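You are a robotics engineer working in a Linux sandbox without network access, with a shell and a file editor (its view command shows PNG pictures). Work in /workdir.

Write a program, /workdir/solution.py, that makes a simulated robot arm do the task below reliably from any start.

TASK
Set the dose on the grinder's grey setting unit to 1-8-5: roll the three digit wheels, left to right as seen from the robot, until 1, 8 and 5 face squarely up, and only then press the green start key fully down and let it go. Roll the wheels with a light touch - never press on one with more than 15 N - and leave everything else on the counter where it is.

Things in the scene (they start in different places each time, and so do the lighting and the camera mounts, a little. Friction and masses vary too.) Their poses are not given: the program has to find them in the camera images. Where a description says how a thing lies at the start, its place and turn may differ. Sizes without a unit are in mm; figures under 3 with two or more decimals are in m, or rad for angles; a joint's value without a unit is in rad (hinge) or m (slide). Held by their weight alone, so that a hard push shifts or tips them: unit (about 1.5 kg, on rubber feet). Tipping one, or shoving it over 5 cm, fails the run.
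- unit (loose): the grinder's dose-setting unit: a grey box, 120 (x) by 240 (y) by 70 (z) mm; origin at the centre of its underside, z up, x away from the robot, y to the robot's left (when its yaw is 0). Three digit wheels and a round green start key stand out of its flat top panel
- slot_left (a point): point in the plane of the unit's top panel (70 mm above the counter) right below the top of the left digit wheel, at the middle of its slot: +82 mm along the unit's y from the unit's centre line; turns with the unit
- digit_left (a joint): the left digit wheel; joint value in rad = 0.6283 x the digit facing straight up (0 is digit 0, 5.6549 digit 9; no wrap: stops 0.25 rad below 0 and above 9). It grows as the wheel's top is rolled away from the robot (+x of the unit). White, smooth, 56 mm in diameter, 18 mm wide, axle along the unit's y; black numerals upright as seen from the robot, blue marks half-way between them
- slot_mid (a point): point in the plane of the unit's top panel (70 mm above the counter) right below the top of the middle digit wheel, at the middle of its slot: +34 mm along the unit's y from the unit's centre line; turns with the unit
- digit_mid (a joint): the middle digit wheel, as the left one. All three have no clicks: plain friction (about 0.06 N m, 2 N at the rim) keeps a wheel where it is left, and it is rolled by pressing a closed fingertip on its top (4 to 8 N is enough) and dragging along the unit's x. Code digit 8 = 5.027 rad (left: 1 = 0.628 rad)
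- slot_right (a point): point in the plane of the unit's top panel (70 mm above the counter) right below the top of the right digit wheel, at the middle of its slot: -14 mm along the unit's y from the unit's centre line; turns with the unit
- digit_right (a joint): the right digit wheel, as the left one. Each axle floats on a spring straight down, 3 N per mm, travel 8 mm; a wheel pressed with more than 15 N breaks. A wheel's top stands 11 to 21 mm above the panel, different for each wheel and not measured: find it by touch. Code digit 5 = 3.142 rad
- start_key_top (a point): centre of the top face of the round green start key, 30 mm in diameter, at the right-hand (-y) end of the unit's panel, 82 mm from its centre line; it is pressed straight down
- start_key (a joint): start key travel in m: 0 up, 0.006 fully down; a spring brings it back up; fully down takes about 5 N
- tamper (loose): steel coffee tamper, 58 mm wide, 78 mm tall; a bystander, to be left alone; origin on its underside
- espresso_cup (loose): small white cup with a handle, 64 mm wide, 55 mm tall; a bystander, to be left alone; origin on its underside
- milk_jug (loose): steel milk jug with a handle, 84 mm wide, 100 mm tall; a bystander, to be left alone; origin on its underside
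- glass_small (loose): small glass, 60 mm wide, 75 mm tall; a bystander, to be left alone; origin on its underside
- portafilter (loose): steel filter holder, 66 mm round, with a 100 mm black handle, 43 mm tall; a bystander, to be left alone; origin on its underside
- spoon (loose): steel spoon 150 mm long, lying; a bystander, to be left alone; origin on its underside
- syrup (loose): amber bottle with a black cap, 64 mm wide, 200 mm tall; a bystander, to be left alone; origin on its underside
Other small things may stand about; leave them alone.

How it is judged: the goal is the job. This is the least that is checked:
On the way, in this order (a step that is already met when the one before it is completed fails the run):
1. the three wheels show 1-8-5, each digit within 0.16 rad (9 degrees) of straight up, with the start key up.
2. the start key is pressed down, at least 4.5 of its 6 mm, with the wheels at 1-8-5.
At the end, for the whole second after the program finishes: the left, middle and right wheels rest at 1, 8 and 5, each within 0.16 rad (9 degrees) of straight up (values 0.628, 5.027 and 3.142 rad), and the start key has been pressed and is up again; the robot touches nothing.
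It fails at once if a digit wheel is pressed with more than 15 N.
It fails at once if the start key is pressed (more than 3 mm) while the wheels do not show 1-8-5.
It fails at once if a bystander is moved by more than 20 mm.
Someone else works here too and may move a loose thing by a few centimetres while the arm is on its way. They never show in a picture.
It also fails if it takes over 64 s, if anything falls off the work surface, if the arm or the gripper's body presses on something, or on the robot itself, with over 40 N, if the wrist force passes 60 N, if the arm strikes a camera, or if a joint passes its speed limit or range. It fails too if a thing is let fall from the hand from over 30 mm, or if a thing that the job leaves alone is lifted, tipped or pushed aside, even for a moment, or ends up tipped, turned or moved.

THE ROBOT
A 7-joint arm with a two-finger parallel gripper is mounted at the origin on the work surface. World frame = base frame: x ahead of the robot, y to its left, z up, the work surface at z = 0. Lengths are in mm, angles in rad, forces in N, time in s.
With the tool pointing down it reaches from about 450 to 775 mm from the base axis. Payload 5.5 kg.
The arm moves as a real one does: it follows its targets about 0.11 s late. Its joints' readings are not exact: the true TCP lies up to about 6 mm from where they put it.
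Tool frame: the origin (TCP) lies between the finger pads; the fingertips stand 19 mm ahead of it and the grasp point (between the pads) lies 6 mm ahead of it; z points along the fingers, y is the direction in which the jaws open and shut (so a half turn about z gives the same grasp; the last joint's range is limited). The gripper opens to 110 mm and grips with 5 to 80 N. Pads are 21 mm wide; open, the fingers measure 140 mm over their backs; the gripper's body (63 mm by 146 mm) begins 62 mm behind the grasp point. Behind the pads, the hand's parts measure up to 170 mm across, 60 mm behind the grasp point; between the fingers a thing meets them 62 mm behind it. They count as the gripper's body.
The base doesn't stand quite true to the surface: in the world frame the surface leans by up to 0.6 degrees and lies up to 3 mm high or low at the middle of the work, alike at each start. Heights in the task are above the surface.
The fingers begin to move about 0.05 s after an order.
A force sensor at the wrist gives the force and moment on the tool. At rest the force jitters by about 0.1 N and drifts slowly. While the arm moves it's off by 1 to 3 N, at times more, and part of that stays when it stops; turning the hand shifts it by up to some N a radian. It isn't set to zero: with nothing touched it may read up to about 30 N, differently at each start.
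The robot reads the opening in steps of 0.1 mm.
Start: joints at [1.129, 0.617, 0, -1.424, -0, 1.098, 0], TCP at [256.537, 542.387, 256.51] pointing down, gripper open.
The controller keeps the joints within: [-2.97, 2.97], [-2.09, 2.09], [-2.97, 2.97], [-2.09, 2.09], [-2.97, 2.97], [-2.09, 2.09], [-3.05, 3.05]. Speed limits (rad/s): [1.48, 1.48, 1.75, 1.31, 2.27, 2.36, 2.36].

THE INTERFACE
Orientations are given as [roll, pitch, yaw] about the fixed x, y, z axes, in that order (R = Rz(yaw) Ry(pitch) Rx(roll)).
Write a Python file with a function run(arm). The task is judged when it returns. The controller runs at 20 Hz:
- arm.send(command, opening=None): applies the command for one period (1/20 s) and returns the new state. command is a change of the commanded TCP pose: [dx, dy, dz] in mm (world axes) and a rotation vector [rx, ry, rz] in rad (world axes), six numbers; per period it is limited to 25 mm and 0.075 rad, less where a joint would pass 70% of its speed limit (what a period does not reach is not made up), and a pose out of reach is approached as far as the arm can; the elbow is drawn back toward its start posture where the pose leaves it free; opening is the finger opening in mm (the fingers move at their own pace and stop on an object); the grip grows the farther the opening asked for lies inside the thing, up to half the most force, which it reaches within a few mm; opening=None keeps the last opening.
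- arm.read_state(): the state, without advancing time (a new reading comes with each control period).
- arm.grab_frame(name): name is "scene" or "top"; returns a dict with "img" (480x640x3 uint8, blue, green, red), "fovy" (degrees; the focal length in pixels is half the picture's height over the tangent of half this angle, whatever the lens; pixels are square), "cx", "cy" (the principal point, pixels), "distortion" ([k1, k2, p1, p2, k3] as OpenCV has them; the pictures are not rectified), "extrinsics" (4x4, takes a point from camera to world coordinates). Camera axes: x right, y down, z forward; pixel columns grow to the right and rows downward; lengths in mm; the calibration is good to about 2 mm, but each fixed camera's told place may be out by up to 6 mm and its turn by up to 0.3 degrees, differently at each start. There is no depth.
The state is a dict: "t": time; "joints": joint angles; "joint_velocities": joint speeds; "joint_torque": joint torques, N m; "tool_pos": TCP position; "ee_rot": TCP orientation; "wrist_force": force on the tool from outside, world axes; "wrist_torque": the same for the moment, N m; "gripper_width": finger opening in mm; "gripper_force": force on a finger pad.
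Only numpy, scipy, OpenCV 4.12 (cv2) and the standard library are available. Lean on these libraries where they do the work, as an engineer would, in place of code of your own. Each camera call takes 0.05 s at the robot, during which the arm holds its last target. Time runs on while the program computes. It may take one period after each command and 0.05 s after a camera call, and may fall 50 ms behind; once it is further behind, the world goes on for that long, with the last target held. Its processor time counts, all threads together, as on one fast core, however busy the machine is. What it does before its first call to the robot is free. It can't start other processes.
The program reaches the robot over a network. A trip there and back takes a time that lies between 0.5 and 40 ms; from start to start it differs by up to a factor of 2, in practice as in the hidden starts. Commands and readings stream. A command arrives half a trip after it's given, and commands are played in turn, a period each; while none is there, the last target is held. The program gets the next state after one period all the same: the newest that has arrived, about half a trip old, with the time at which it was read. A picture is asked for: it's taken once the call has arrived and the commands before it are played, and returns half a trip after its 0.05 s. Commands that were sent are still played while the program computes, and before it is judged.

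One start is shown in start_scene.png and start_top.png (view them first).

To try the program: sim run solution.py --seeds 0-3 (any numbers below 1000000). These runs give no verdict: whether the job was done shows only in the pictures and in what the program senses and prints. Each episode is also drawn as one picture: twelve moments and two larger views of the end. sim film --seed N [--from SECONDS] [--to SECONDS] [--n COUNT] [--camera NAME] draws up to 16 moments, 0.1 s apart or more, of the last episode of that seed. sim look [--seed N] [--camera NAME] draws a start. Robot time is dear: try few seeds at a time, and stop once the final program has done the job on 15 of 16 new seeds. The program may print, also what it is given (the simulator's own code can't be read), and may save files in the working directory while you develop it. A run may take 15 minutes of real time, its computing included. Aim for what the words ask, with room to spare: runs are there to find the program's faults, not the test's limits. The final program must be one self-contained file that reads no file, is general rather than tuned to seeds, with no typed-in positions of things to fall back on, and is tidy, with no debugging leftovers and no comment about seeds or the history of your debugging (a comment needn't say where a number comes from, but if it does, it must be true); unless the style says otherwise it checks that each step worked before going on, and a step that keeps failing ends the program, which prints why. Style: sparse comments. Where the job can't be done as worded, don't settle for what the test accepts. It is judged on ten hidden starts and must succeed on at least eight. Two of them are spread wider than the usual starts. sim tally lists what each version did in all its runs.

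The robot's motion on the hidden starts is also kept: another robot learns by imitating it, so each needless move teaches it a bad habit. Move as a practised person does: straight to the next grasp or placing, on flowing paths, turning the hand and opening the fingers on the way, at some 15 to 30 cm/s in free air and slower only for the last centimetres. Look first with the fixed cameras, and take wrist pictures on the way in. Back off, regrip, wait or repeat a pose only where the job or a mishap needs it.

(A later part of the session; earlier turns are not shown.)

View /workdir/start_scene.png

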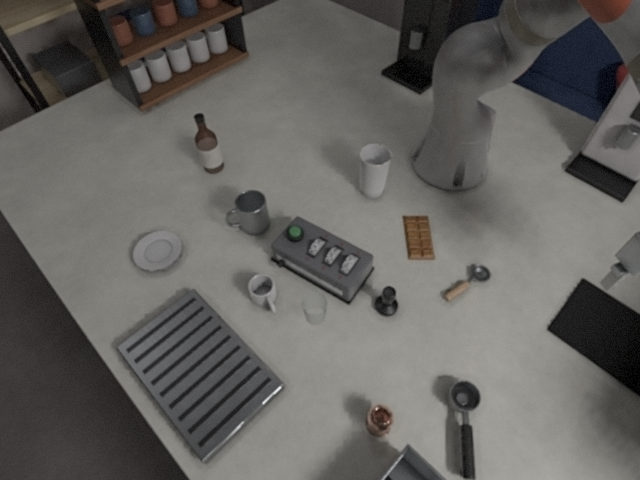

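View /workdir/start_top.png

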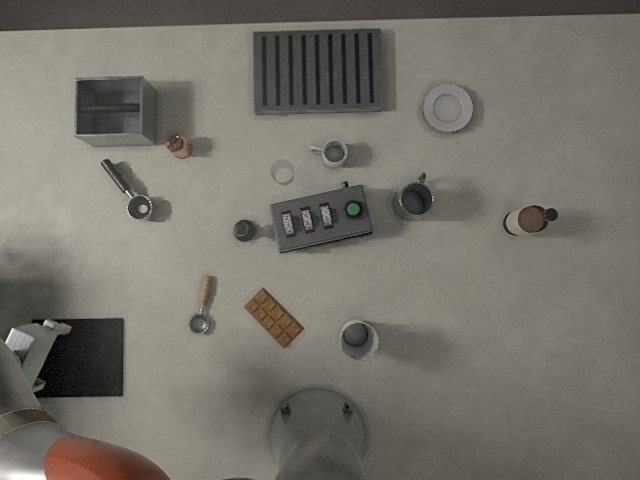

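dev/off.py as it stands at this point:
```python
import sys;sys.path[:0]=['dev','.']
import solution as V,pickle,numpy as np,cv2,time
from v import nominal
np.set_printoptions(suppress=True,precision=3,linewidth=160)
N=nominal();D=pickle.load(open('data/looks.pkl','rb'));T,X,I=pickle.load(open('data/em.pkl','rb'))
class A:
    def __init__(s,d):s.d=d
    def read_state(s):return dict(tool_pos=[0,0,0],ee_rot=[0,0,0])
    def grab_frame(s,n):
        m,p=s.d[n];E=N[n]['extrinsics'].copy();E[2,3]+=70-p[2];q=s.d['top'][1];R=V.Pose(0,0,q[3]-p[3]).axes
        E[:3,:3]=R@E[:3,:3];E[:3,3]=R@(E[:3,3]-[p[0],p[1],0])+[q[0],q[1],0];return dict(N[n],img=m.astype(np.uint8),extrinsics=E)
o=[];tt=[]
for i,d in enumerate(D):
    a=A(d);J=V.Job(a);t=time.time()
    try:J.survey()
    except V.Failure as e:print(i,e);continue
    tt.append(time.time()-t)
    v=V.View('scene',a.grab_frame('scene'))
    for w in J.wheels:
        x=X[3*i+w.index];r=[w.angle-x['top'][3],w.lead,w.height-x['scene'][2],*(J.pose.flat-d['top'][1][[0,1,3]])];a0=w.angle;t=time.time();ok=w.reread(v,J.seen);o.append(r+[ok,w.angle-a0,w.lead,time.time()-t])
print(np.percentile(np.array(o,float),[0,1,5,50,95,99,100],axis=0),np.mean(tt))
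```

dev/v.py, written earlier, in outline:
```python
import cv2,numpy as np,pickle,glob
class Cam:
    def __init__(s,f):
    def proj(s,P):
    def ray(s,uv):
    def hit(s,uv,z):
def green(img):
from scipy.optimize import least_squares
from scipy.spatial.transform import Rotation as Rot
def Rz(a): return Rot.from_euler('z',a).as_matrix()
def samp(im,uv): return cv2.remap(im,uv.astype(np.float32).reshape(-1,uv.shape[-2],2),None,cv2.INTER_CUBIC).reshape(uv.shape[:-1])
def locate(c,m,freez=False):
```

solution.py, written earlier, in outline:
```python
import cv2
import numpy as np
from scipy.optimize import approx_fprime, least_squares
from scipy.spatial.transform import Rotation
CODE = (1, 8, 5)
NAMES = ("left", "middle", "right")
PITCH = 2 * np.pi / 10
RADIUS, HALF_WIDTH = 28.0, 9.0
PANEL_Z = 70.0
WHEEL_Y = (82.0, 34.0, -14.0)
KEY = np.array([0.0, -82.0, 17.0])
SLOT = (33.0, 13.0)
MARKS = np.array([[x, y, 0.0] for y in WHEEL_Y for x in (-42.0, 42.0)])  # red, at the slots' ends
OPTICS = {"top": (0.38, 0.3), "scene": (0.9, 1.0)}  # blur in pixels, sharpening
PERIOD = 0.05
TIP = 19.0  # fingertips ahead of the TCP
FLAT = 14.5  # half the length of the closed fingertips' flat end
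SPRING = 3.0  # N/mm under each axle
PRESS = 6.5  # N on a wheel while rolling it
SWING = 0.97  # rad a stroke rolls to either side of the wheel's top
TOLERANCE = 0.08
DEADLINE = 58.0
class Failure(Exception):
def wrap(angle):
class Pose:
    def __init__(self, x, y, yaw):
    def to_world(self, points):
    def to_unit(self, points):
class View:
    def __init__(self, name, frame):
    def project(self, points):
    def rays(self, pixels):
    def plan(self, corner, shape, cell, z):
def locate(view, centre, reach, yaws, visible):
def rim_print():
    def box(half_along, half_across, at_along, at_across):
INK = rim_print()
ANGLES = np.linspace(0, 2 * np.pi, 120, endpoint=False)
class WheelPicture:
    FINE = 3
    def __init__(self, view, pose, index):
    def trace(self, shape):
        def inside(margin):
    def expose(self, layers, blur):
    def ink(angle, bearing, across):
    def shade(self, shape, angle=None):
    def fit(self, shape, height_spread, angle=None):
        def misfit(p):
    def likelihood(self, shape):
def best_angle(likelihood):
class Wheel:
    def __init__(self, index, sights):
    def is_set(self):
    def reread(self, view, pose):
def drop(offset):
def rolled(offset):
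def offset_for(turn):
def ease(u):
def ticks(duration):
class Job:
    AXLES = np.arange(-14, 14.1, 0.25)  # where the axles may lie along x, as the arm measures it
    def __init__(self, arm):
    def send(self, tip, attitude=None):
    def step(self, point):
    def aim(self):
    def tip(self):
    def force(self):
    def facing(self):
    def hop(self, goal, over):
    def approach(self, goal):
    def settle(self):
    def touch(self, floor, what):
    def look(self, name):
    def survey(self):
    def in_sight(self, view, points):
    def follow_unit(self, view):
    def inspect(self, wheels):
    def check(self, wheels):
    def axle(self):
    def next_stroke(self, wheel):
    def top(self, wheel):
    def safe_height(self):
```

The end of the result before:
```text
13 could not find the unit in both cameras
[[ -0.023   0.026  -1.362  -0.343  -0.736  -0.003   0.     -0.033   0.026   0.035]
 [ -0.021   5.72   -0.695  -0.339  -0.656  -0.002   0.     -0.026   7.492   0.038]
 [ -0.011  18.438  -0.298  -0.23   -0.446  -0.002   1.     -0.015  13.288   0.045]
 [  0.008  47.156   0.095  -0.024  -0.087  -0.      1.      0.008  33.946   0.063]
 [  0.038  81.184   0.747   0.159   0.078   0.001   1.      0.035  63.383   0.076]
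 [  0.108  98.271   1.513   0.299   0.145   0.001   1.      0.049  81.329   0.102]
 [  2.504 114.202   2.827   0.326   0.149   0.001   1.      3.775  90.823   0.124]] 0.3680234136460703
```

```bash
cd /workdir; cat >> dev/off.py <<'E'
tiles=[]
for i,d in enumerate(D):
    a=A(d);J=V.Job(a);bad=False
    try:
        J.survey()
        for w in J.wheels:
            x=X[3*i+w.index]
            if w.lead<15 or abs(w.angle-x['top'][3])>.05:bad=True;print(i,w.index,w.angle,w.lead,w.height,w.blur,x,I[3*i+w.index])
    except V.Failure:bad=True;print(i,[V.locate(V.View(n,a.grab_frame(n)),(560,0),280,np.arange(-1.3,1.3,.035),np.ones(6,bool)) for n in N])
    if bad:
        r=[]
        for n in N:
            v=V.View(n,a.grab_frame(n));u,w=v.project(V.Pose(*d['top'][1][[0,1,3]]).to_world([[0,20,0]]))[0].astype(int);r.append(cv2.resize(v.img[w-35:w+35,u-45:u+45],None,fx=4,fy=4,interpolation=cv2.INTER_CUBIC))
        tiles.append(np.vstack(r))
tiles+=[tiles[0]*0]*(-len(tiles)%5)
cv2.imwrite('z.png',np.vstack([np.hstack(tiles[i:i+5]) for i in range(0,len(tiles),5)]))
E
export OMP_NUM_THREADS=1 OPENBLAS_NUM_THREADS=1; python3 dev/off.py | tail -n +9
```

View /workdir/z.png

```text
13 [<solution.Pose object at 0x7f88c90222e0>, None]
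17 0 2.5399877846137686 51.13260309699682 20.544733211297235 0.9929891763222658 {'top': array([-0.082, -0.555, 35.522,  2.489,  0.445,  1.068]), 'scene': array([-0.309, -0.521, 20.353,  2.528,  0.782,  0.174])} [ 2.513 84.495 38.378 12.625 37.283  4.637]
19 1 3.5908056854665205 28.485509337712585 20.435269580587452 0.9425851890904317 {'top': array([ 0.694,  0.126, 26.437,  3.522,  0.398,  0.767]), 'scene': array([-0.105,  0.038, 19.428,  3.622,  0.839,  0.537])} [ 3.519 71.974 71.623  9.699 25.501  6.107]
22 2 5.308651021802201 2.088630270860307 17.077173830057067 0.9364154751983222 {'top': array([ 0.044, -0.508, 15.503,  2.805,  0.374,  0.225]), 'scene': array([-0.383, -0.566, 16.896,  2.811,  1.045,  1.855])} [ 2.806 34.729 16.738  8.69  16.681  5.033]
24 0 2.594814100003962 68.78003791714173 19.085333798014222 0.9296634091330251 {'top': array([ 0.174, -1.349, 30.058,  2.516,  0.676,  1.91 ]), 'scene': array([-0.11 , -0.607, 18.906,  2.6  ,  0.91 ,  0.937])} [ 2.597 82.818 45.444 11.081 77.916  4.518]
24 1 3.3697950916129633 12.987390608079693 19.656034262092323 0.895956816808605 {'top': array([ 0.284, -1.099, 38.541,  3.268,  0.864,  2.407]), 'scene': array([-0.032, -0.236, 19.675,  3.392,  0.923,  1.183])} [ 3.393 42.463 25.195 12.683 46.824  4.691]
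45 0 2.1804278747243506 72.85850151037758 19.755473449926395 0.9338781707182271 {'top': array([ 0.035,  0.504, 36.947,  2.086,  0.489,  0.858]), 'scene': array([-0.297, -1.018, 19.879,  2.165,  0.909,  0.919])} [ 2.136 82.598 29.22  13.218 64.049  4.561]
48 0 2.7444796649201946 78.23255084596141 20.183334591923803 0.9296781690141162 {'top': array([-0.218, -0.996, 40.645,  2.633,  0.75 ,  2.537]), 'scene': array([-0.816,  0.046, 20.205,  2.74 ,  0.878,  0.781])} [ 2.723 73.413 44.806 12.781 65.807  4.507]
59 1 3.740247749201336 4.6193545346013 11.0 0.897506139969856 {'top': array([ 0.351,  0.215, 10.356,  3.741,  0.147, -0.184]), 'scene': array([-1.378, -1.994,  9.336,  3.723,  1.044,  1.868])} [ 3.728 41.09  20.581  9.602 20.509  5.587]
65 2 5.130326851293926 7.677989956133871 14.222904300714115 0.9117285811713347 {'top': array([ 0.325,  0.127, 12.246,  5.153,  0.105, -0.475]), 'scene': array([-0.23 ,  0.031, 13.817,  5.141,  0.961,  1.14 ])} [ 5.152 50.402 46.88   8.459 -8.099  5.336]
69 1 2.98186759560231 8.81843986355372 12.285757988103132 0.8440891097741045 {'top': array([-0.202,  0.508, 12.187,  2.973,  0.127, -0.349]), 'scene': array([-0.779, -0.782, 11.998,  2.941,  0.986,  1.926])} [ 2.974 16.959  2.063  9.811 15.79   5.922]
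73 1 3.523401541032049 11.273614576109651 17.429392365456316 0.8246322386901538 {'top': array([-0.136, -0.16 , 17.605,  3.528,  0.2  , -0.176]), 'scene': array([-0.829, -0.534, 17.627,  3.515,  0.871,  1.173])} [ 3.519 52.495 19.537  9.017 25.617  4.745]
74 1 5.093100655631181 0.02558450867280726 13.207005391760921 0.88522700485404 {'top': array([ 0.933,  0.278, 13.962,  3.202,  0.41 ,  0.339]), 'scene': array([ 0.127, -0.703, 13.362,  3.226,  0.95 ,  1.449])} [ 3.225 18.389 27.054  9.064  3.394  4.984]
```

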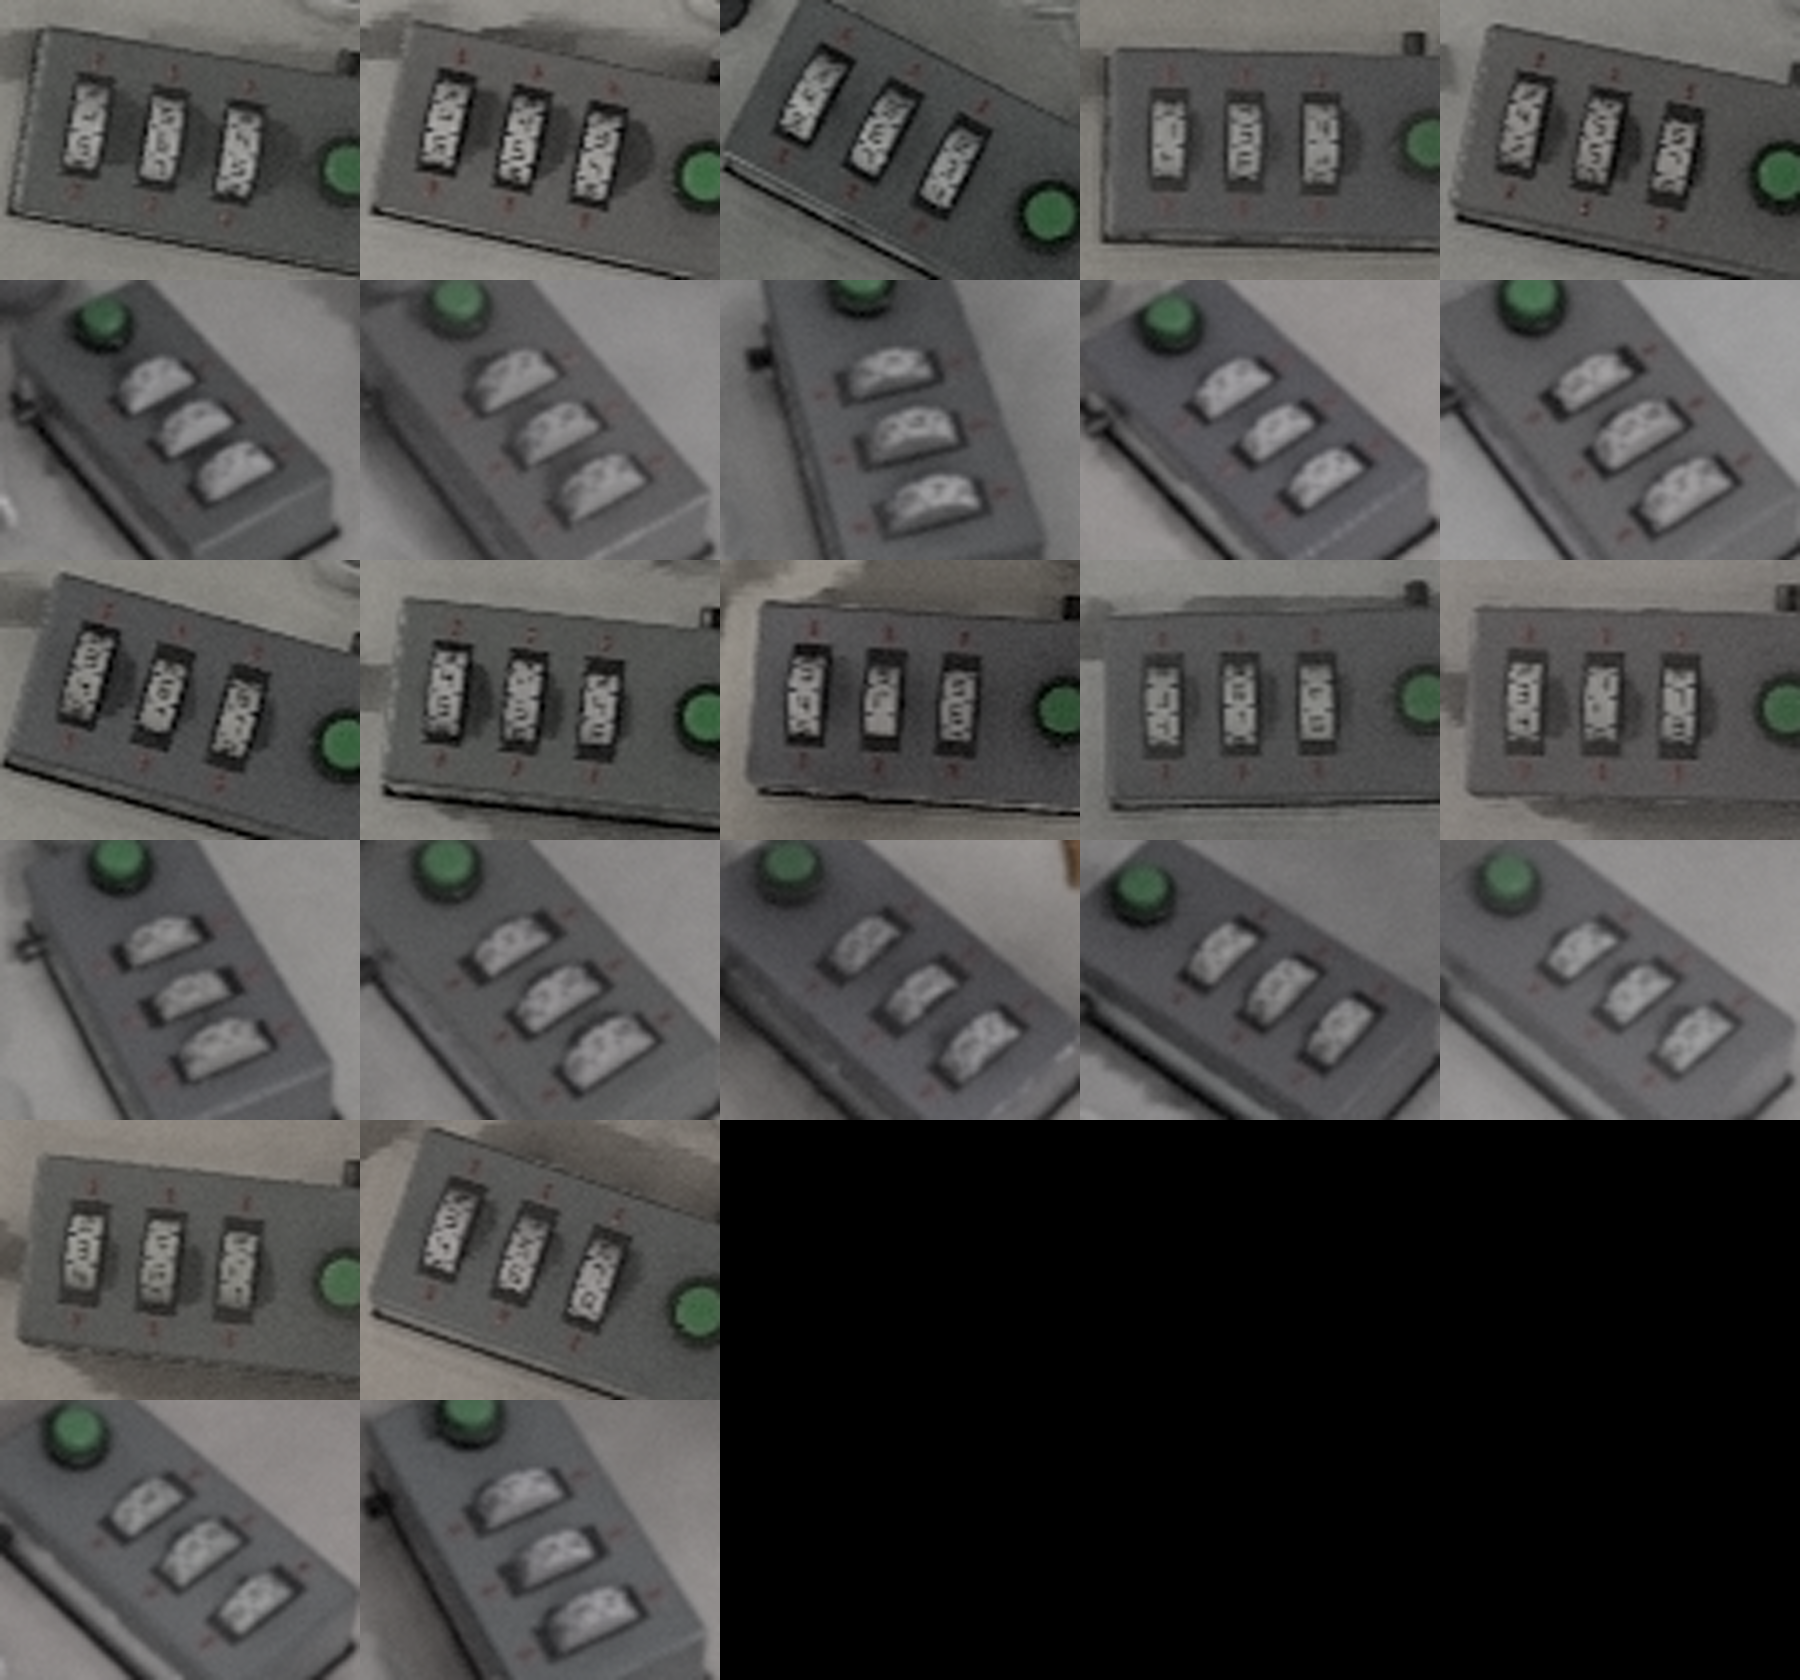

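```bash
cd /workdir; cat > dev/wrap.txt <<'E'

import pickle,time
_run=run
def run(arm):
    log=[];frames=[];J=[None];np.set_printoptions(suppress=True,precision=2)
    class A:
        def read_state(s):return arm.read_state()
        def send(s,c,opening=None):
            st=arm.send(c,opening=opening);j=J[0];log.append((j.target+c[:3],st,j.tare,j.pose.flat))
            if EXTRA and st['t']<5 and len(log)%8==0:frames.append(dict(name='extra',f=arm.grab_frame('scene'),t=st['t'],target=j.target.copy()))
            return st
        def grab_frame(s,n):
            f=arm.grab_frame(n);j=J[0];frames.append(dict(name=n,f=f,t=j.state['t'],target=j.target.copy(),pose=getattr(j,'pose',None) and j.pose.flat,seen=getattr(j,'seen',None) and j.seen.flat,wheels=[dict(w.__dict__) for w in getattr(j,'wheels',[])]));return f
    def spy(cls,name,show):
        g=getattr(cls,name)
        def f(s,*a):
            pre=dict(s.__dict__);n=len(log);r=g(s,*a);print('%.2f'%J[0].state['t'],name,show(s,a,r,pre,n));return r
        setattr(cls,name,f)
    spy(Job,'survey',lambda s,a,r,p,n:(s.pose.flat,s.seen.flat,np.array([[w.angle/PITCH,w.lead,w.height] for w in s.wheels]).round(2).tolist()))
    spy(Job,'follow_unit',lambda s,a,r,p,n:(r,int(s.in_sight(a[0],MARKS).sum()),s.seen.flat-p['seen'].flat) if not r or s.seen is not p['seen'] else '')
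    spy(Wheel,'reread',lambda s,a,r,p,n:'%s %s err %.3f (exp %.3f) lead %.0f'%(s.name,r,s.angle-s.goal,p['angle']-s.goal,s.lead))
    def F(n):
        f=np.array([l[1]['wrist_force'][2]-l[2] for l in log[n:]]);k=np.argmax(f>1.8);return 'F max %.1f min %.1f'%(f.max(),f[k+3:].min())
    spy(Job,'stroke',lambda s,a,r,p,n:'%s turn %.2f dz %.1f axle %s %s'%(a[0].name,a[1],r-a[0].height,np.array(s.axle()),F(n)))
    spy(Job,'press_key',lambda s,a,r,p,n:F(n))
    J[0]=j=Job(A())
    try:j.run()
    except Failure as e:print('Stopped:',e)
    finally:pickle.dump((log,frames),open('/workdir/data/r_%d.pkl'%(time.time()*1000),'wb'));print('file',int(time.time()))
E
mk(){ (cat solution.py; echo "EXTRA=$1"; cat dev/wrap.txt) > dev/w_sol.py; }; mk 1; sim run dev/w_sol.py --seeds 1-3
```

```text
seed 1: ran (19.14 s, 0.51 s of it while the program computed)
  peaks (forces smoothed over 0.04 s; joint_speed as a share of its limit): {'wrist_N': 34.88, 'joint_speed': 0.36}
  printed:
    0.00 survey (array([602.22, 174.57,   0.11]), array([608.2 , 171.48,   0.11]), [[3.89, 64.01, 21.0], [6.15, 71.24, 11.15], [5.58, 76.38, 16.31]])
    2.99 follow_unit 
    4.09 follow_unit 
    7.54 stroke left turn -1.31 dz -9.1 axle [-0.27  0.43] F max 7.1 min 5.3
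    9.49 stroke left turn -0.50 dz -9.1 axle [-0.27  0.43] F max 6.5 min 5.6
    10.64 follow_unit 
    10.64 reread left True err 0.021 (exp 0.000) lead 37
    12.36 stroke middle turn 1.16 dz -7.8 axle [-0.31  0.43] F max 7.2 min 5.6
    13.51 follow_unit 
    13.51 reread middle True err 0.006 (exp 0.000) lead 84
    14.82 stroke right turn -0.36 dz -7.7 axle [-0.31  0.43] F max 6.8 min 5.8
    15.97 follow_unit 
    15.97 reread left True err 0.020 (exp 0.021) lead 40
    15.97 reread middle True err 0.004 (exp 0.006) lead 83
    15.97 reread right True err 0.044 (exp 0.000) lead 63
    17.82 press_key F max 35.2 min -0.5
    Started with the wheels reading 1.03 8.01 5.07
    file 1799222821
seed 2: ran (19.13 s, 0.57 s of it while the program computed)
  peaks (forces smoothed over 0.04 s; joint_speed as a share of its limit): {'wrist_N': 35.6, 'joint_speed': 0.37}
  printed:
    0.00 survey (array([568.84,  36.39,  -0.11]), array([565.98,  40.87,  -0.12]), [[3.9, 50.88, 14.02], [6.28, 40.24, 14.57], [5.72, 21.54, 15.53]])
    3.44 follow_unit 
    4.54 follow_unit 
    7.76 stroke left turn -1.32 dz -6.1 axle [-4.27  0.73] F max 7.1 min 5.8
    9.71 stroke left turn -0.50 dz -6.0 axle [-4.27  0.73] F max 6.8 min 6.0
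    10.81 follow_unit 
    10.81 reread left True err 0.040 (exp 0.000) lead 31
    12.53 stroke middle turn 1.08 dz -5.2 axle [-4.3   0.74] F max 7.1 min 6.0
    13.57 follow_unit 
    13.57 reread middle True err -0.004 (exp 0.000) lead 25
    14.89 stroke right turn -0.45 dz -4.9 axle [-4.3   0.74] F max 6.7 min 5.9
    15.94 follow_unit 
    15.94 reread left True err 0.047 (exp 0.040) lead 28
    15.94 reread middle True err -0.003 (exp -0.004) lead 29
    15.94 reread right True err 0.041 (exp 0.000) lead 15
    17.82 press_key F max 35.2 min -1.2
    Started with the wheels reading 1.08 8.00 5.07
    file 1799222824
seed 3: ran (19.31 s, 0.35 s of it while the program computed)
  peaks (forces smoothed over 0.04 s; joint_speed as a share of its limit): {'wrist_N': 28.94, 'joint_speed': 0.46}
  printed:
    0.00 survey (array([562.26, -31.26,   0.39]), array([563.64, -27.75,   0.39]), [[3.86, 44.55, 16.31], [6.44, 33.5, 12.32], [3.58, 61.09, 16.68]])
    3.44 follow_unit 
    4.52 follow_unit 
    7.59 stroke left turn -1.30 dz -5.2 axle [-3.12  0.66] F max 7.8 min 5.7
    9.54 stroke left turn -0.50 dz -5.2 axle [-3.12  0.66] F max 6.7 min 6.1
    10.64 follow_unit 
    10.64 reread left True err 0.009 (exp 0.000) lead 34
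    12.31 stroke middle turn 0.98 dz -4.3 axle [-3.12  0.66] F max 7.4 min 6.1
    13.41 follow_unit 
    13.41 reread middle True err -0.002 (exp 0.000) lead 28
    15.07 stroke right turn 0.89 dz -4.1 axle [-3.12  0.66] F max 7.1 min 6.1
    16.12 follow_unit 
    16.12 reread left True err 0.016 (exp 0.009) lead 39
    16.12 reread middle True err 0.002 (exp -0.002) lead 25
    16.12 reread right True err 0.043 (exp 0.000) lead 19
    18.00 press_key F max 29.5 min 0.0
    Started with the wheels reading 1.03 8.00 5.07
    file 1799222820
seed 1 drawn, picture: /workdir/pics/film_8_1.png
seed 2 drawn, picture: /workdir/pics/film_8_2.png
seed 3 drawn, picture: /workdir/pics/film_8_3.png
3 run
```

```bash
cd /workdir; cat > dev/s2.py <<'E'
import sys;sys.path[:0]=['dev','.']
import solution as V,pickle,numpy as np,cv2,glob
np.set_printoptions(suppress=True,precision=2,linewidth=160)
rows=[]
for n,p in enumerate(sorted(glob.glob('data/r_*'))):
    log,fr=pickle.load(open(p,'rb'))
    if n<2:
      for c,s,t,q in log[-42:-4]:print('%.2f cmd %.2f z %.2f F %.1f'%(s['t'],c[2]-70,s['tool_pos'][2]-89,s['wrist_force'][2]-t))
    sp=np.linalg.norm(np.diff([l[1]['tool_pos'] for l in log],axis=0),axis=1)/np.diff([l[1]['t'] for l in log]);print(sp[:75].round())
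    T=[]
    for f in fr[2:]:
        if f['name']!='scene':continue
        v=V.View('scene',f['f']);u,w=v.project(V.Pose(*f['seen']).to_world([[0,20,0]]))[0].astype(int);T.append(cv2.resize(v.img[w-45:w+45,u-45:u+45],None,fx=4,fy=4,interpolation=cv2.INTER_CUBIC))
    rows.append(np.hstack(T))
cv2.imwrite('z.png',np.vstack(rows))
E
python3 dev/s2.py
```

View /workdir/z.png

```text
15.78 cmd 22.94 z 22.95 F -0.3
15.82 cmd 22.94 z 22.94 F -0.7
15.88 cmd 22.94 z 22.94 F -0.2
15.93 cmd 22.94 z 22.96 F -0.1
15.97 cmd 22.94 z 22.93 F -0.3
16.02 cmd 22.94 z 22.93 F -0.3
16.07 cmd 22.94 z 22.93 F -0.6
16.12 cmd 22.94 z 22.93 F -0.0
16.35 cmd 22.04 z 22.94 F 0.5
16.40 cmd 21.14 z 22.70 F 0.9
16.45 cmd 20.24 z 22.11 F 0.7
16.50 cmd 19.34 z 21.32 F 0.6
16.55 cmd 18.44 z 20.47 F 0.4
16.60 cmd 17.54 z 19.57 F 0.2
16.65 cmd 16.64 z 18.66 F 0.7
16.70 cmd 15.74 z 17.78 F 1.0
16.75 cmd 14.84 z 16.88 F 1.5
16.80 cmd 13.94 z 16.00 F 1.9
16.85 cmd 13.49 z 15.12 F 2.5
16.90 cmd 13.04 z 14.36 F 3.1
16.95 cmd 12.59 z 13.76 F 3.8
17.00 cmd 12.14 z 13.27 F 4.1
17.05 cmd 11.69 z 12.81 F 4.4
17.10 cmd 11.24 z 12.36 F 4.4
17.15 cmd 10.79 z 11.90 F 4.7
17.20 cmd 10.34 z 11.47 F 5.1
17.25 cmd 9.89 z 11.02 F 5.2
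17.30 cmd 9.44 z 10.63 F 14.4
17.35 cmd 9.44 z 10.40 F 23.5
17.40 cmd 9.44 z 10.28 F 28.1
17.45 cmd 10.36 z 10.24 F 29.5
17.50 cmd 12.89 z 10.45 F 21.7
17.55 cmd 16.70 z 11.17 F 3.2
17.60 cmd 21.46 z 13.15 F 2.6
17.65 cmd 26.85 z 16.44 F 0.7
17.70 cmd 32.54 z 20.74 F 0.0
17.75 cmd 38.19 z 25.76 F 0.0
17.80 cmd 43.48 z 31.21 F 1.0
[  3.   9.  23.  39.  53.  69.  85.  88.  65. 103. 135. 156. 171. 186. 198. 175. 111. 179. 228. 251. 265. 275. 285. 239. 147. 228. 282. 303. 311. 315. 316.
 256. 153. 230. 278. 292. 292. 287. 280. 219. 127. 185. 219. 224. 219. 210. 199. 151.  86. 122. 140. 142. 137. 107.  65.  76.  54.  74.  84.  84.  80.  74.
  67.  49.  27.  32.  31.  25.  17.   9.   4.   1.   5.  12.  16.]
15.53 cmd 20.28 z 20.29 F 0.2
15.57 cmd 20.28 z 20.29 F -0.2
15.62 cmd 20.27 z 20.30 F -0.3
15.68 cmd 20.04 z 20.28 F -0.3
15.72 cmd 19.65 z 20.23 F -0.4
15.78 cmd 19.34 z 20.08 F -0.8
15.82 cmd 19.28 z 19.80 F -0.4
15.88 cmd 19.28 z 19.51 F -0.3
15.93 cmd 19.28 z 19.38 F -0.4
15.97 cmd 19.28 z 19.31 F -0.1
16.27 cmd 18.38 z 19.28 F 0.3
16.32 cmd 17.48 z 19.14 F 0.8
16.38 cmd 16.58 z 18.58 F 0.9
16.43 cmd 15.68 z 17.81 F 0.3
16.48 cmd 14.78 z 16.94 F 0.0
16.52 cmd 13.88 z 16.06 F -0.2
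16.57 cmd 12.98 z 15.18 F 1.7
16.62 cmd 12.08 z 14.30 F 2.4
16.68 cmd 11.63 z 13.43 F 2.7
16.73 cmd 11.18 z 12.63 F 3.1
16.77 cmd 10.73 z 12.01 F 3.4
16.82 cmd 10.28 z 11.50 F 3.6
16.88 cmd 9.83 z 11.04 F 4.0
16.93 cmd 9.38 z 10.59 F 4.4
16.98 cmd 8.93 z 10.13 F 4.6
17.02 cmd 8.48 z 9.70 F 4.9
17.07 cmd 8.03 z 9.25 F 8.8
17.12 cmd 7.58 z 8.99 F 19.5
17.18 cmd 7.58 z 8.78 F 27.6
17.23 cmd 7.58 z 8.63 F 33.2
17.27 cmd 8.50 z 8.61 F 35.2
17.32 cmd 11.03 z 8.75 F 29.2
17.38 cmd 14.84 z 9.33 F 6.3
17.43 cmd 19.60 z 10.92 F 2.1
17.48 cmd 24.99 z 13.98 F 1.2
17.52 cmd 30.68 z 18.11 F -0.4
17.57 cmd 36.33 z 23.05 F -0.5
17.62 cmd 41.62 z 28.41 F 0.1
[  2.   7.  22.  39.  55.  72.  89.  95.  59. 100. 139. 163. 180. 195. 208. 193. 110. 173. 229. 255. 269. 277. 284. 248. 134. 203. 261. 282. 286. 285. 280.
 233. 122. 178. 220. 230. 227. 218. 208. 165.  85. 120. 146. 126.  67.  95. 114. 100.  52.  73.  88.  89.  84.  76.  66.  45.  18.  20.  16.   9.   3.   1.
   3.  11.   8.  12.  16.  17.  18.  18.  18.  15.   9.  12.  16.]
[  3.  10.  23.  38.  55.  70.  86.  87.  61. 103. 136. 158. 173. 188. 202. 178. 112. 180. 229. 253. 267. 277. 285. 240. 146. 226. 280. 301. 308. 310. 310.
 260. 161. 226. 269. 281. 279. 273. 265. 214. 129. 175. 203. 207. 201. 191. 181. 142.  85. 113. 128. 104.  61.  86.  99.  81.  47.  66.  75.  74.  68.  61.
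  53.  34.  14.  15.  11.   5.   2.   1.   4.  11.   9.  13.  16.]
```

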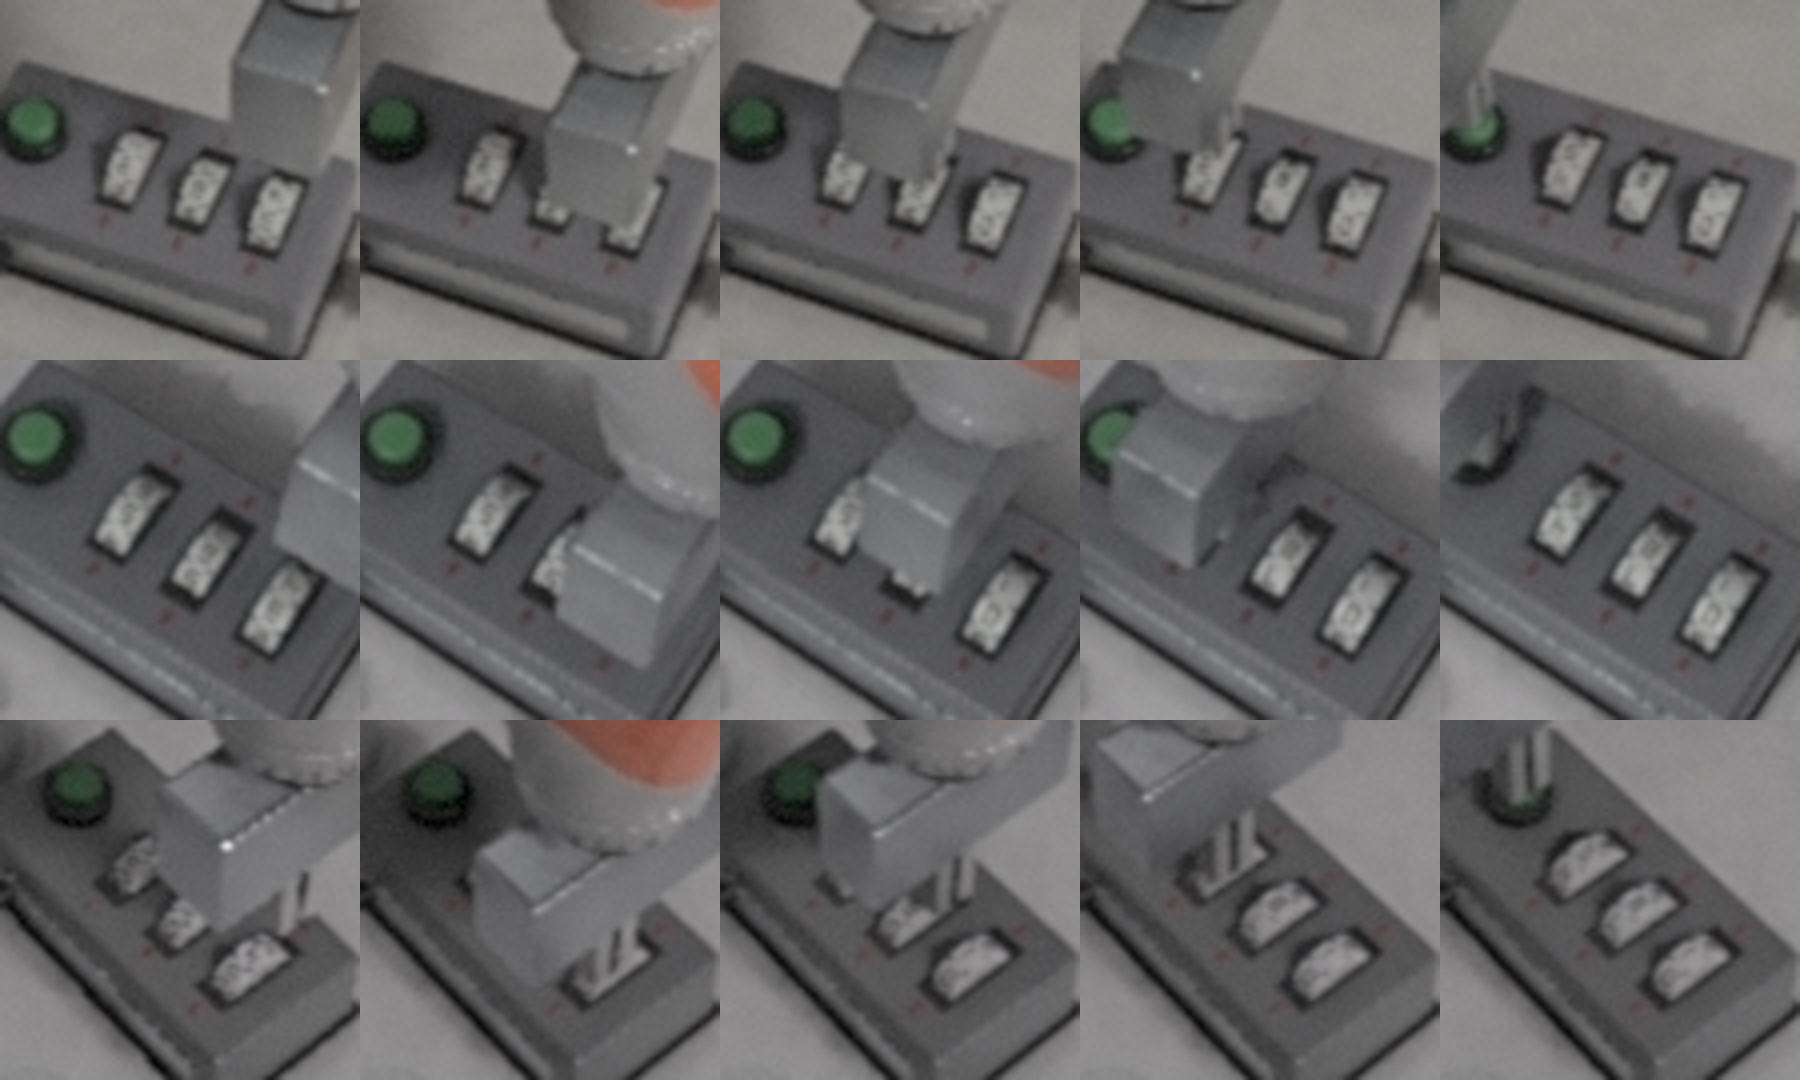

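```bash
cd /workdir; cat > dev/gls.py <<'E'
import sys;sys.path[:0]=['dev','.']
import solution as V,pickle,numpy as np,cv2,time,itertools
from v import nominal
import scipy.linalg as sl
np.set_printoptions(suppress=True,precision=1,linewidth=160)
N=nominal();D=pickle.load(open('data/looks.pkl','rb'));T,X,I=pickle.load(open('data/em.pkl','rb'))
C={'top':[],'scene':[]}
for j in range(240):
    i,k=divmod(j,3)
    for n in ('scene','top'):
        m,p=D[i][n];E=N[n]['extrinsics'].copy();E[2,3]+=70-p[2];v=V.View(n,dict(N[n],img=m.astype(np.uint8),extrinsics=E))
        P=V.WheelPicture(v,V.Pose(p[0],p[1],p[3]),k);sh=P.fit([0,0,16,P.blur],6) if n=='scene' else P.fit([0,0,sh[2],P.blur],.3)
        rim,fl,slot,be,ac=P.trace(sh);L,b=P.shade(sh);lit=rim*np.polyval(b[:3:-1].astype(np.float32),be)
        pr=P.expose([-lit*P.ink(a,be,ac) for a in V.ANGLES],sh[3]);cov=P.expose([rim,rim],sh[3])[:,0]
        G=np.stack([(P.shade(sh+np.eye(4)[q]*d)[0]-P.shade(sh-np.eye(4)[q]*d)[0])@b/2 for q,d in enumerate([.2,.2,.3,.03])],1)
        C[n].append((P.grey,L,b,pr,cov,G,np.argwhere(P.mask),X[j]['scene'][3]))
def lik(c,a,l,e,geo,fixed):
    g,L,b,pr,cov,G,xy,th=c;d2=((xy[:,None]-xy)**2).sum(-1)
    K=np.diag(1+e*np.clip(1-cov,0,1))+a*np.exp(-d2/2/l**2);U=np.linalg.cholesky(K);w=lambda v:sl.solve_triangular(U,v,lower=True)
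    Q=np.linalg.qr(w(np.c_[L,G] if geo else L))[0];pr,g=w(pr),w(g);pr=pr-Q@(Q.T@pr);g=g-Q@(Q.T@g)
    if fixed:return -len(g)/2*np.log(((g[:,None]-pr)**2).sum(0)/(g@g))
    m=g@pr/np.linalg.norm(pr,axis=0)/np.linalg.norm(g);return -len(g)/2*np.log(1-np.maximum(m,0)**2)
for n in C:
  for cfg in [(0,1,0,0,0),(0,1,0,1,0),(0,1,0,1,1),(0,1,3,1,0),(2,2,0,1,0),(2,2,3,1,0),(8,2,3,1,0),(2,1.2,1,1,0),(8,1.2,1,1,0),(8,1.2,0,1,0),(2,3.5,1,1,0),(2,2,1,1,1),(8,1.2,1,1,1)]:
    o=[]
    for c in C[n]:
        l=lik(c,*cfg);far=np.abs(V.wrap(V.ANGLES-c[-1]))>.31;o.append([l[~far].max()-l[far].max(),l.max(),V.wrap(V.ANGLES[np.where(far,-1e9,l).argmax()]-c[-1])*100])
    o=np.array(o);print(n,cfg,np.percentile(o[:,0],[0,1,2,5,10,50]),(o[:,0]<0).sum(),np.percentile(o[:,1],[0,50]),o[:,2].std().round(1))
E
export OMP_NUM_THREADS=1 OPENBLAS_NUM_THREADS=1; time python3 dev/gls.py
```

```text
top (0, 1, 0, 0, 0) [-7.2 -5.6 -2.   4.8  9.2 24.6] 7 [37.8 92.1] 2.7
top (0, 1, 0, 1, 0) [-8.6 -6.4 -3.7  4.2  8.7 25.5] 8 [41.3 95.6] 2.7
top (0, 1, 0, 1, 1) [-11.   -5.8  -3.1   3.2   7.8  21. ] 9 [41.  90.2] 2.7
top (0, 1, 3, 1, 0) [-13.6 -11.1  -7.4   6.3  16.7  47. ] 8 [ 65.3 150.5] 2.7
top (2, 2, 0, 1, 0) [-11.6  -5.6  -2.4   3.4  11.   28.3] 6 [ 45.9 113.3] 2.7
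top (2, 2, 3, 1, 0) [-17.1  -7.8  -4.5   5.1  16.4  40.6] 7 [ 65.6 146. ] 2.7
top (8, 2, 3, 1, 0) [-19.7 -10.5  -6.1   3.2  11.5  36.2] 9 [ 55.1 136.5] 2.7
top (2, 1.2, 1, 1, 0) [-14.1  -7.4  -2.8   3.8  10.5  26.5] 8 [ 45.  112.8] 2.8
top (8, 1.2, 1, 1, 0) [-15.6  -8.5  -5.8  -0.2   5.1  20.8] 13 [ 38.6 106.2] 2.8
top (8, 1.2, 0, 1, 0) [-13.4  -8.   -4.8  -0.1   4.5  17.9] 13 [34.  94.1] 2.7
top (2, 3.5, 1, 1, 0) [-11.   -6.7  -5.9   7.7  15.7  44.2] 7 [ 65.1 149.1] 2.7
top (2, 2, 1, 1, 1) [-11.7  -6.5  -1.5   4.7   9.8  27.8] 7 [ 55.4 121.2] 2.7
top (8, 1.2, 1, 1, 1) [-14.8  -9.7  -3.9   0.1   4.2  14.2] 12 [38.3 93.8] 2.8
scene (0, 1, 0, 0, 0) [-16.2  -7.8  -5.   -0.1   4.   21.5] 13 [25.6 89.6] 2.1
scene (0, 1, 0, 1, 0) [-21.  -11.5  -3.5   0.7   4.5  21.6] 9 [27.2 96.9] 2.2
scene (0, 1, 0, 1, 1) [-25.3 -12.5  -5.7   0.4   4.   23.5] 11 [23.2 92.2] 2.2
scene (0, 1, 3, 1, 0) [-34.  -13.   -3.9   4.   12.1  44.8] 9 [ 45.9 150.3] 2.2
scene (2, 2, 0, 1, 0) [-11.4  -4.2  -0.3   4.8   8.2  24.5] 6 [ 8.8 98.2] 2.4
scene (2, 2, 3, 1, 0) [-18.2  -4.2   1.6  10.7  15.6  38.6] 4 [ 15.5 131.1] 2.4
scene (8, 2, 3, 1, 0) [-10.5  -3.8   0.5   6.3  11.4  33. ] 4 [  8.2 106.2] 2.5
scene (2, 1.2, 1, 1, 0) [-9.5 -1.   0.2  5.9  8.  21.9] 5 [18.5 86. ] 2.2
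scene (8, 1.2, 1, 1, 0) [-6.7 -1.3  0.8  3.4  5.4 15.5] 4 [11.9 62.2] 2.4
scene (8, 1.2, 0, 1, 0) [-5.4 -1.2  0.6  2.7  4.  12.6] 4 [10.2 52.1] 2.4
scene (2, 3.5, 1, 1, 0) [-24.5  -3.   -0.1  10.6  16.   44.3] 6 [ 29.9 151.7] 2.3
scene (2, 2, 1, 1, 1) [-17.2  -8.5  -4.7   6.2  11.9  34.2] 8 [-11.4 105.3] 2.4
scene (8, 1.2, 1, 1, 1) [-6.7 -1.6  0.   2.8  5.3 18.3] 5 [-27.7  56.9] 2.3

real	0m53.488s
user	0m51.821s
sys	0m1.312s
```

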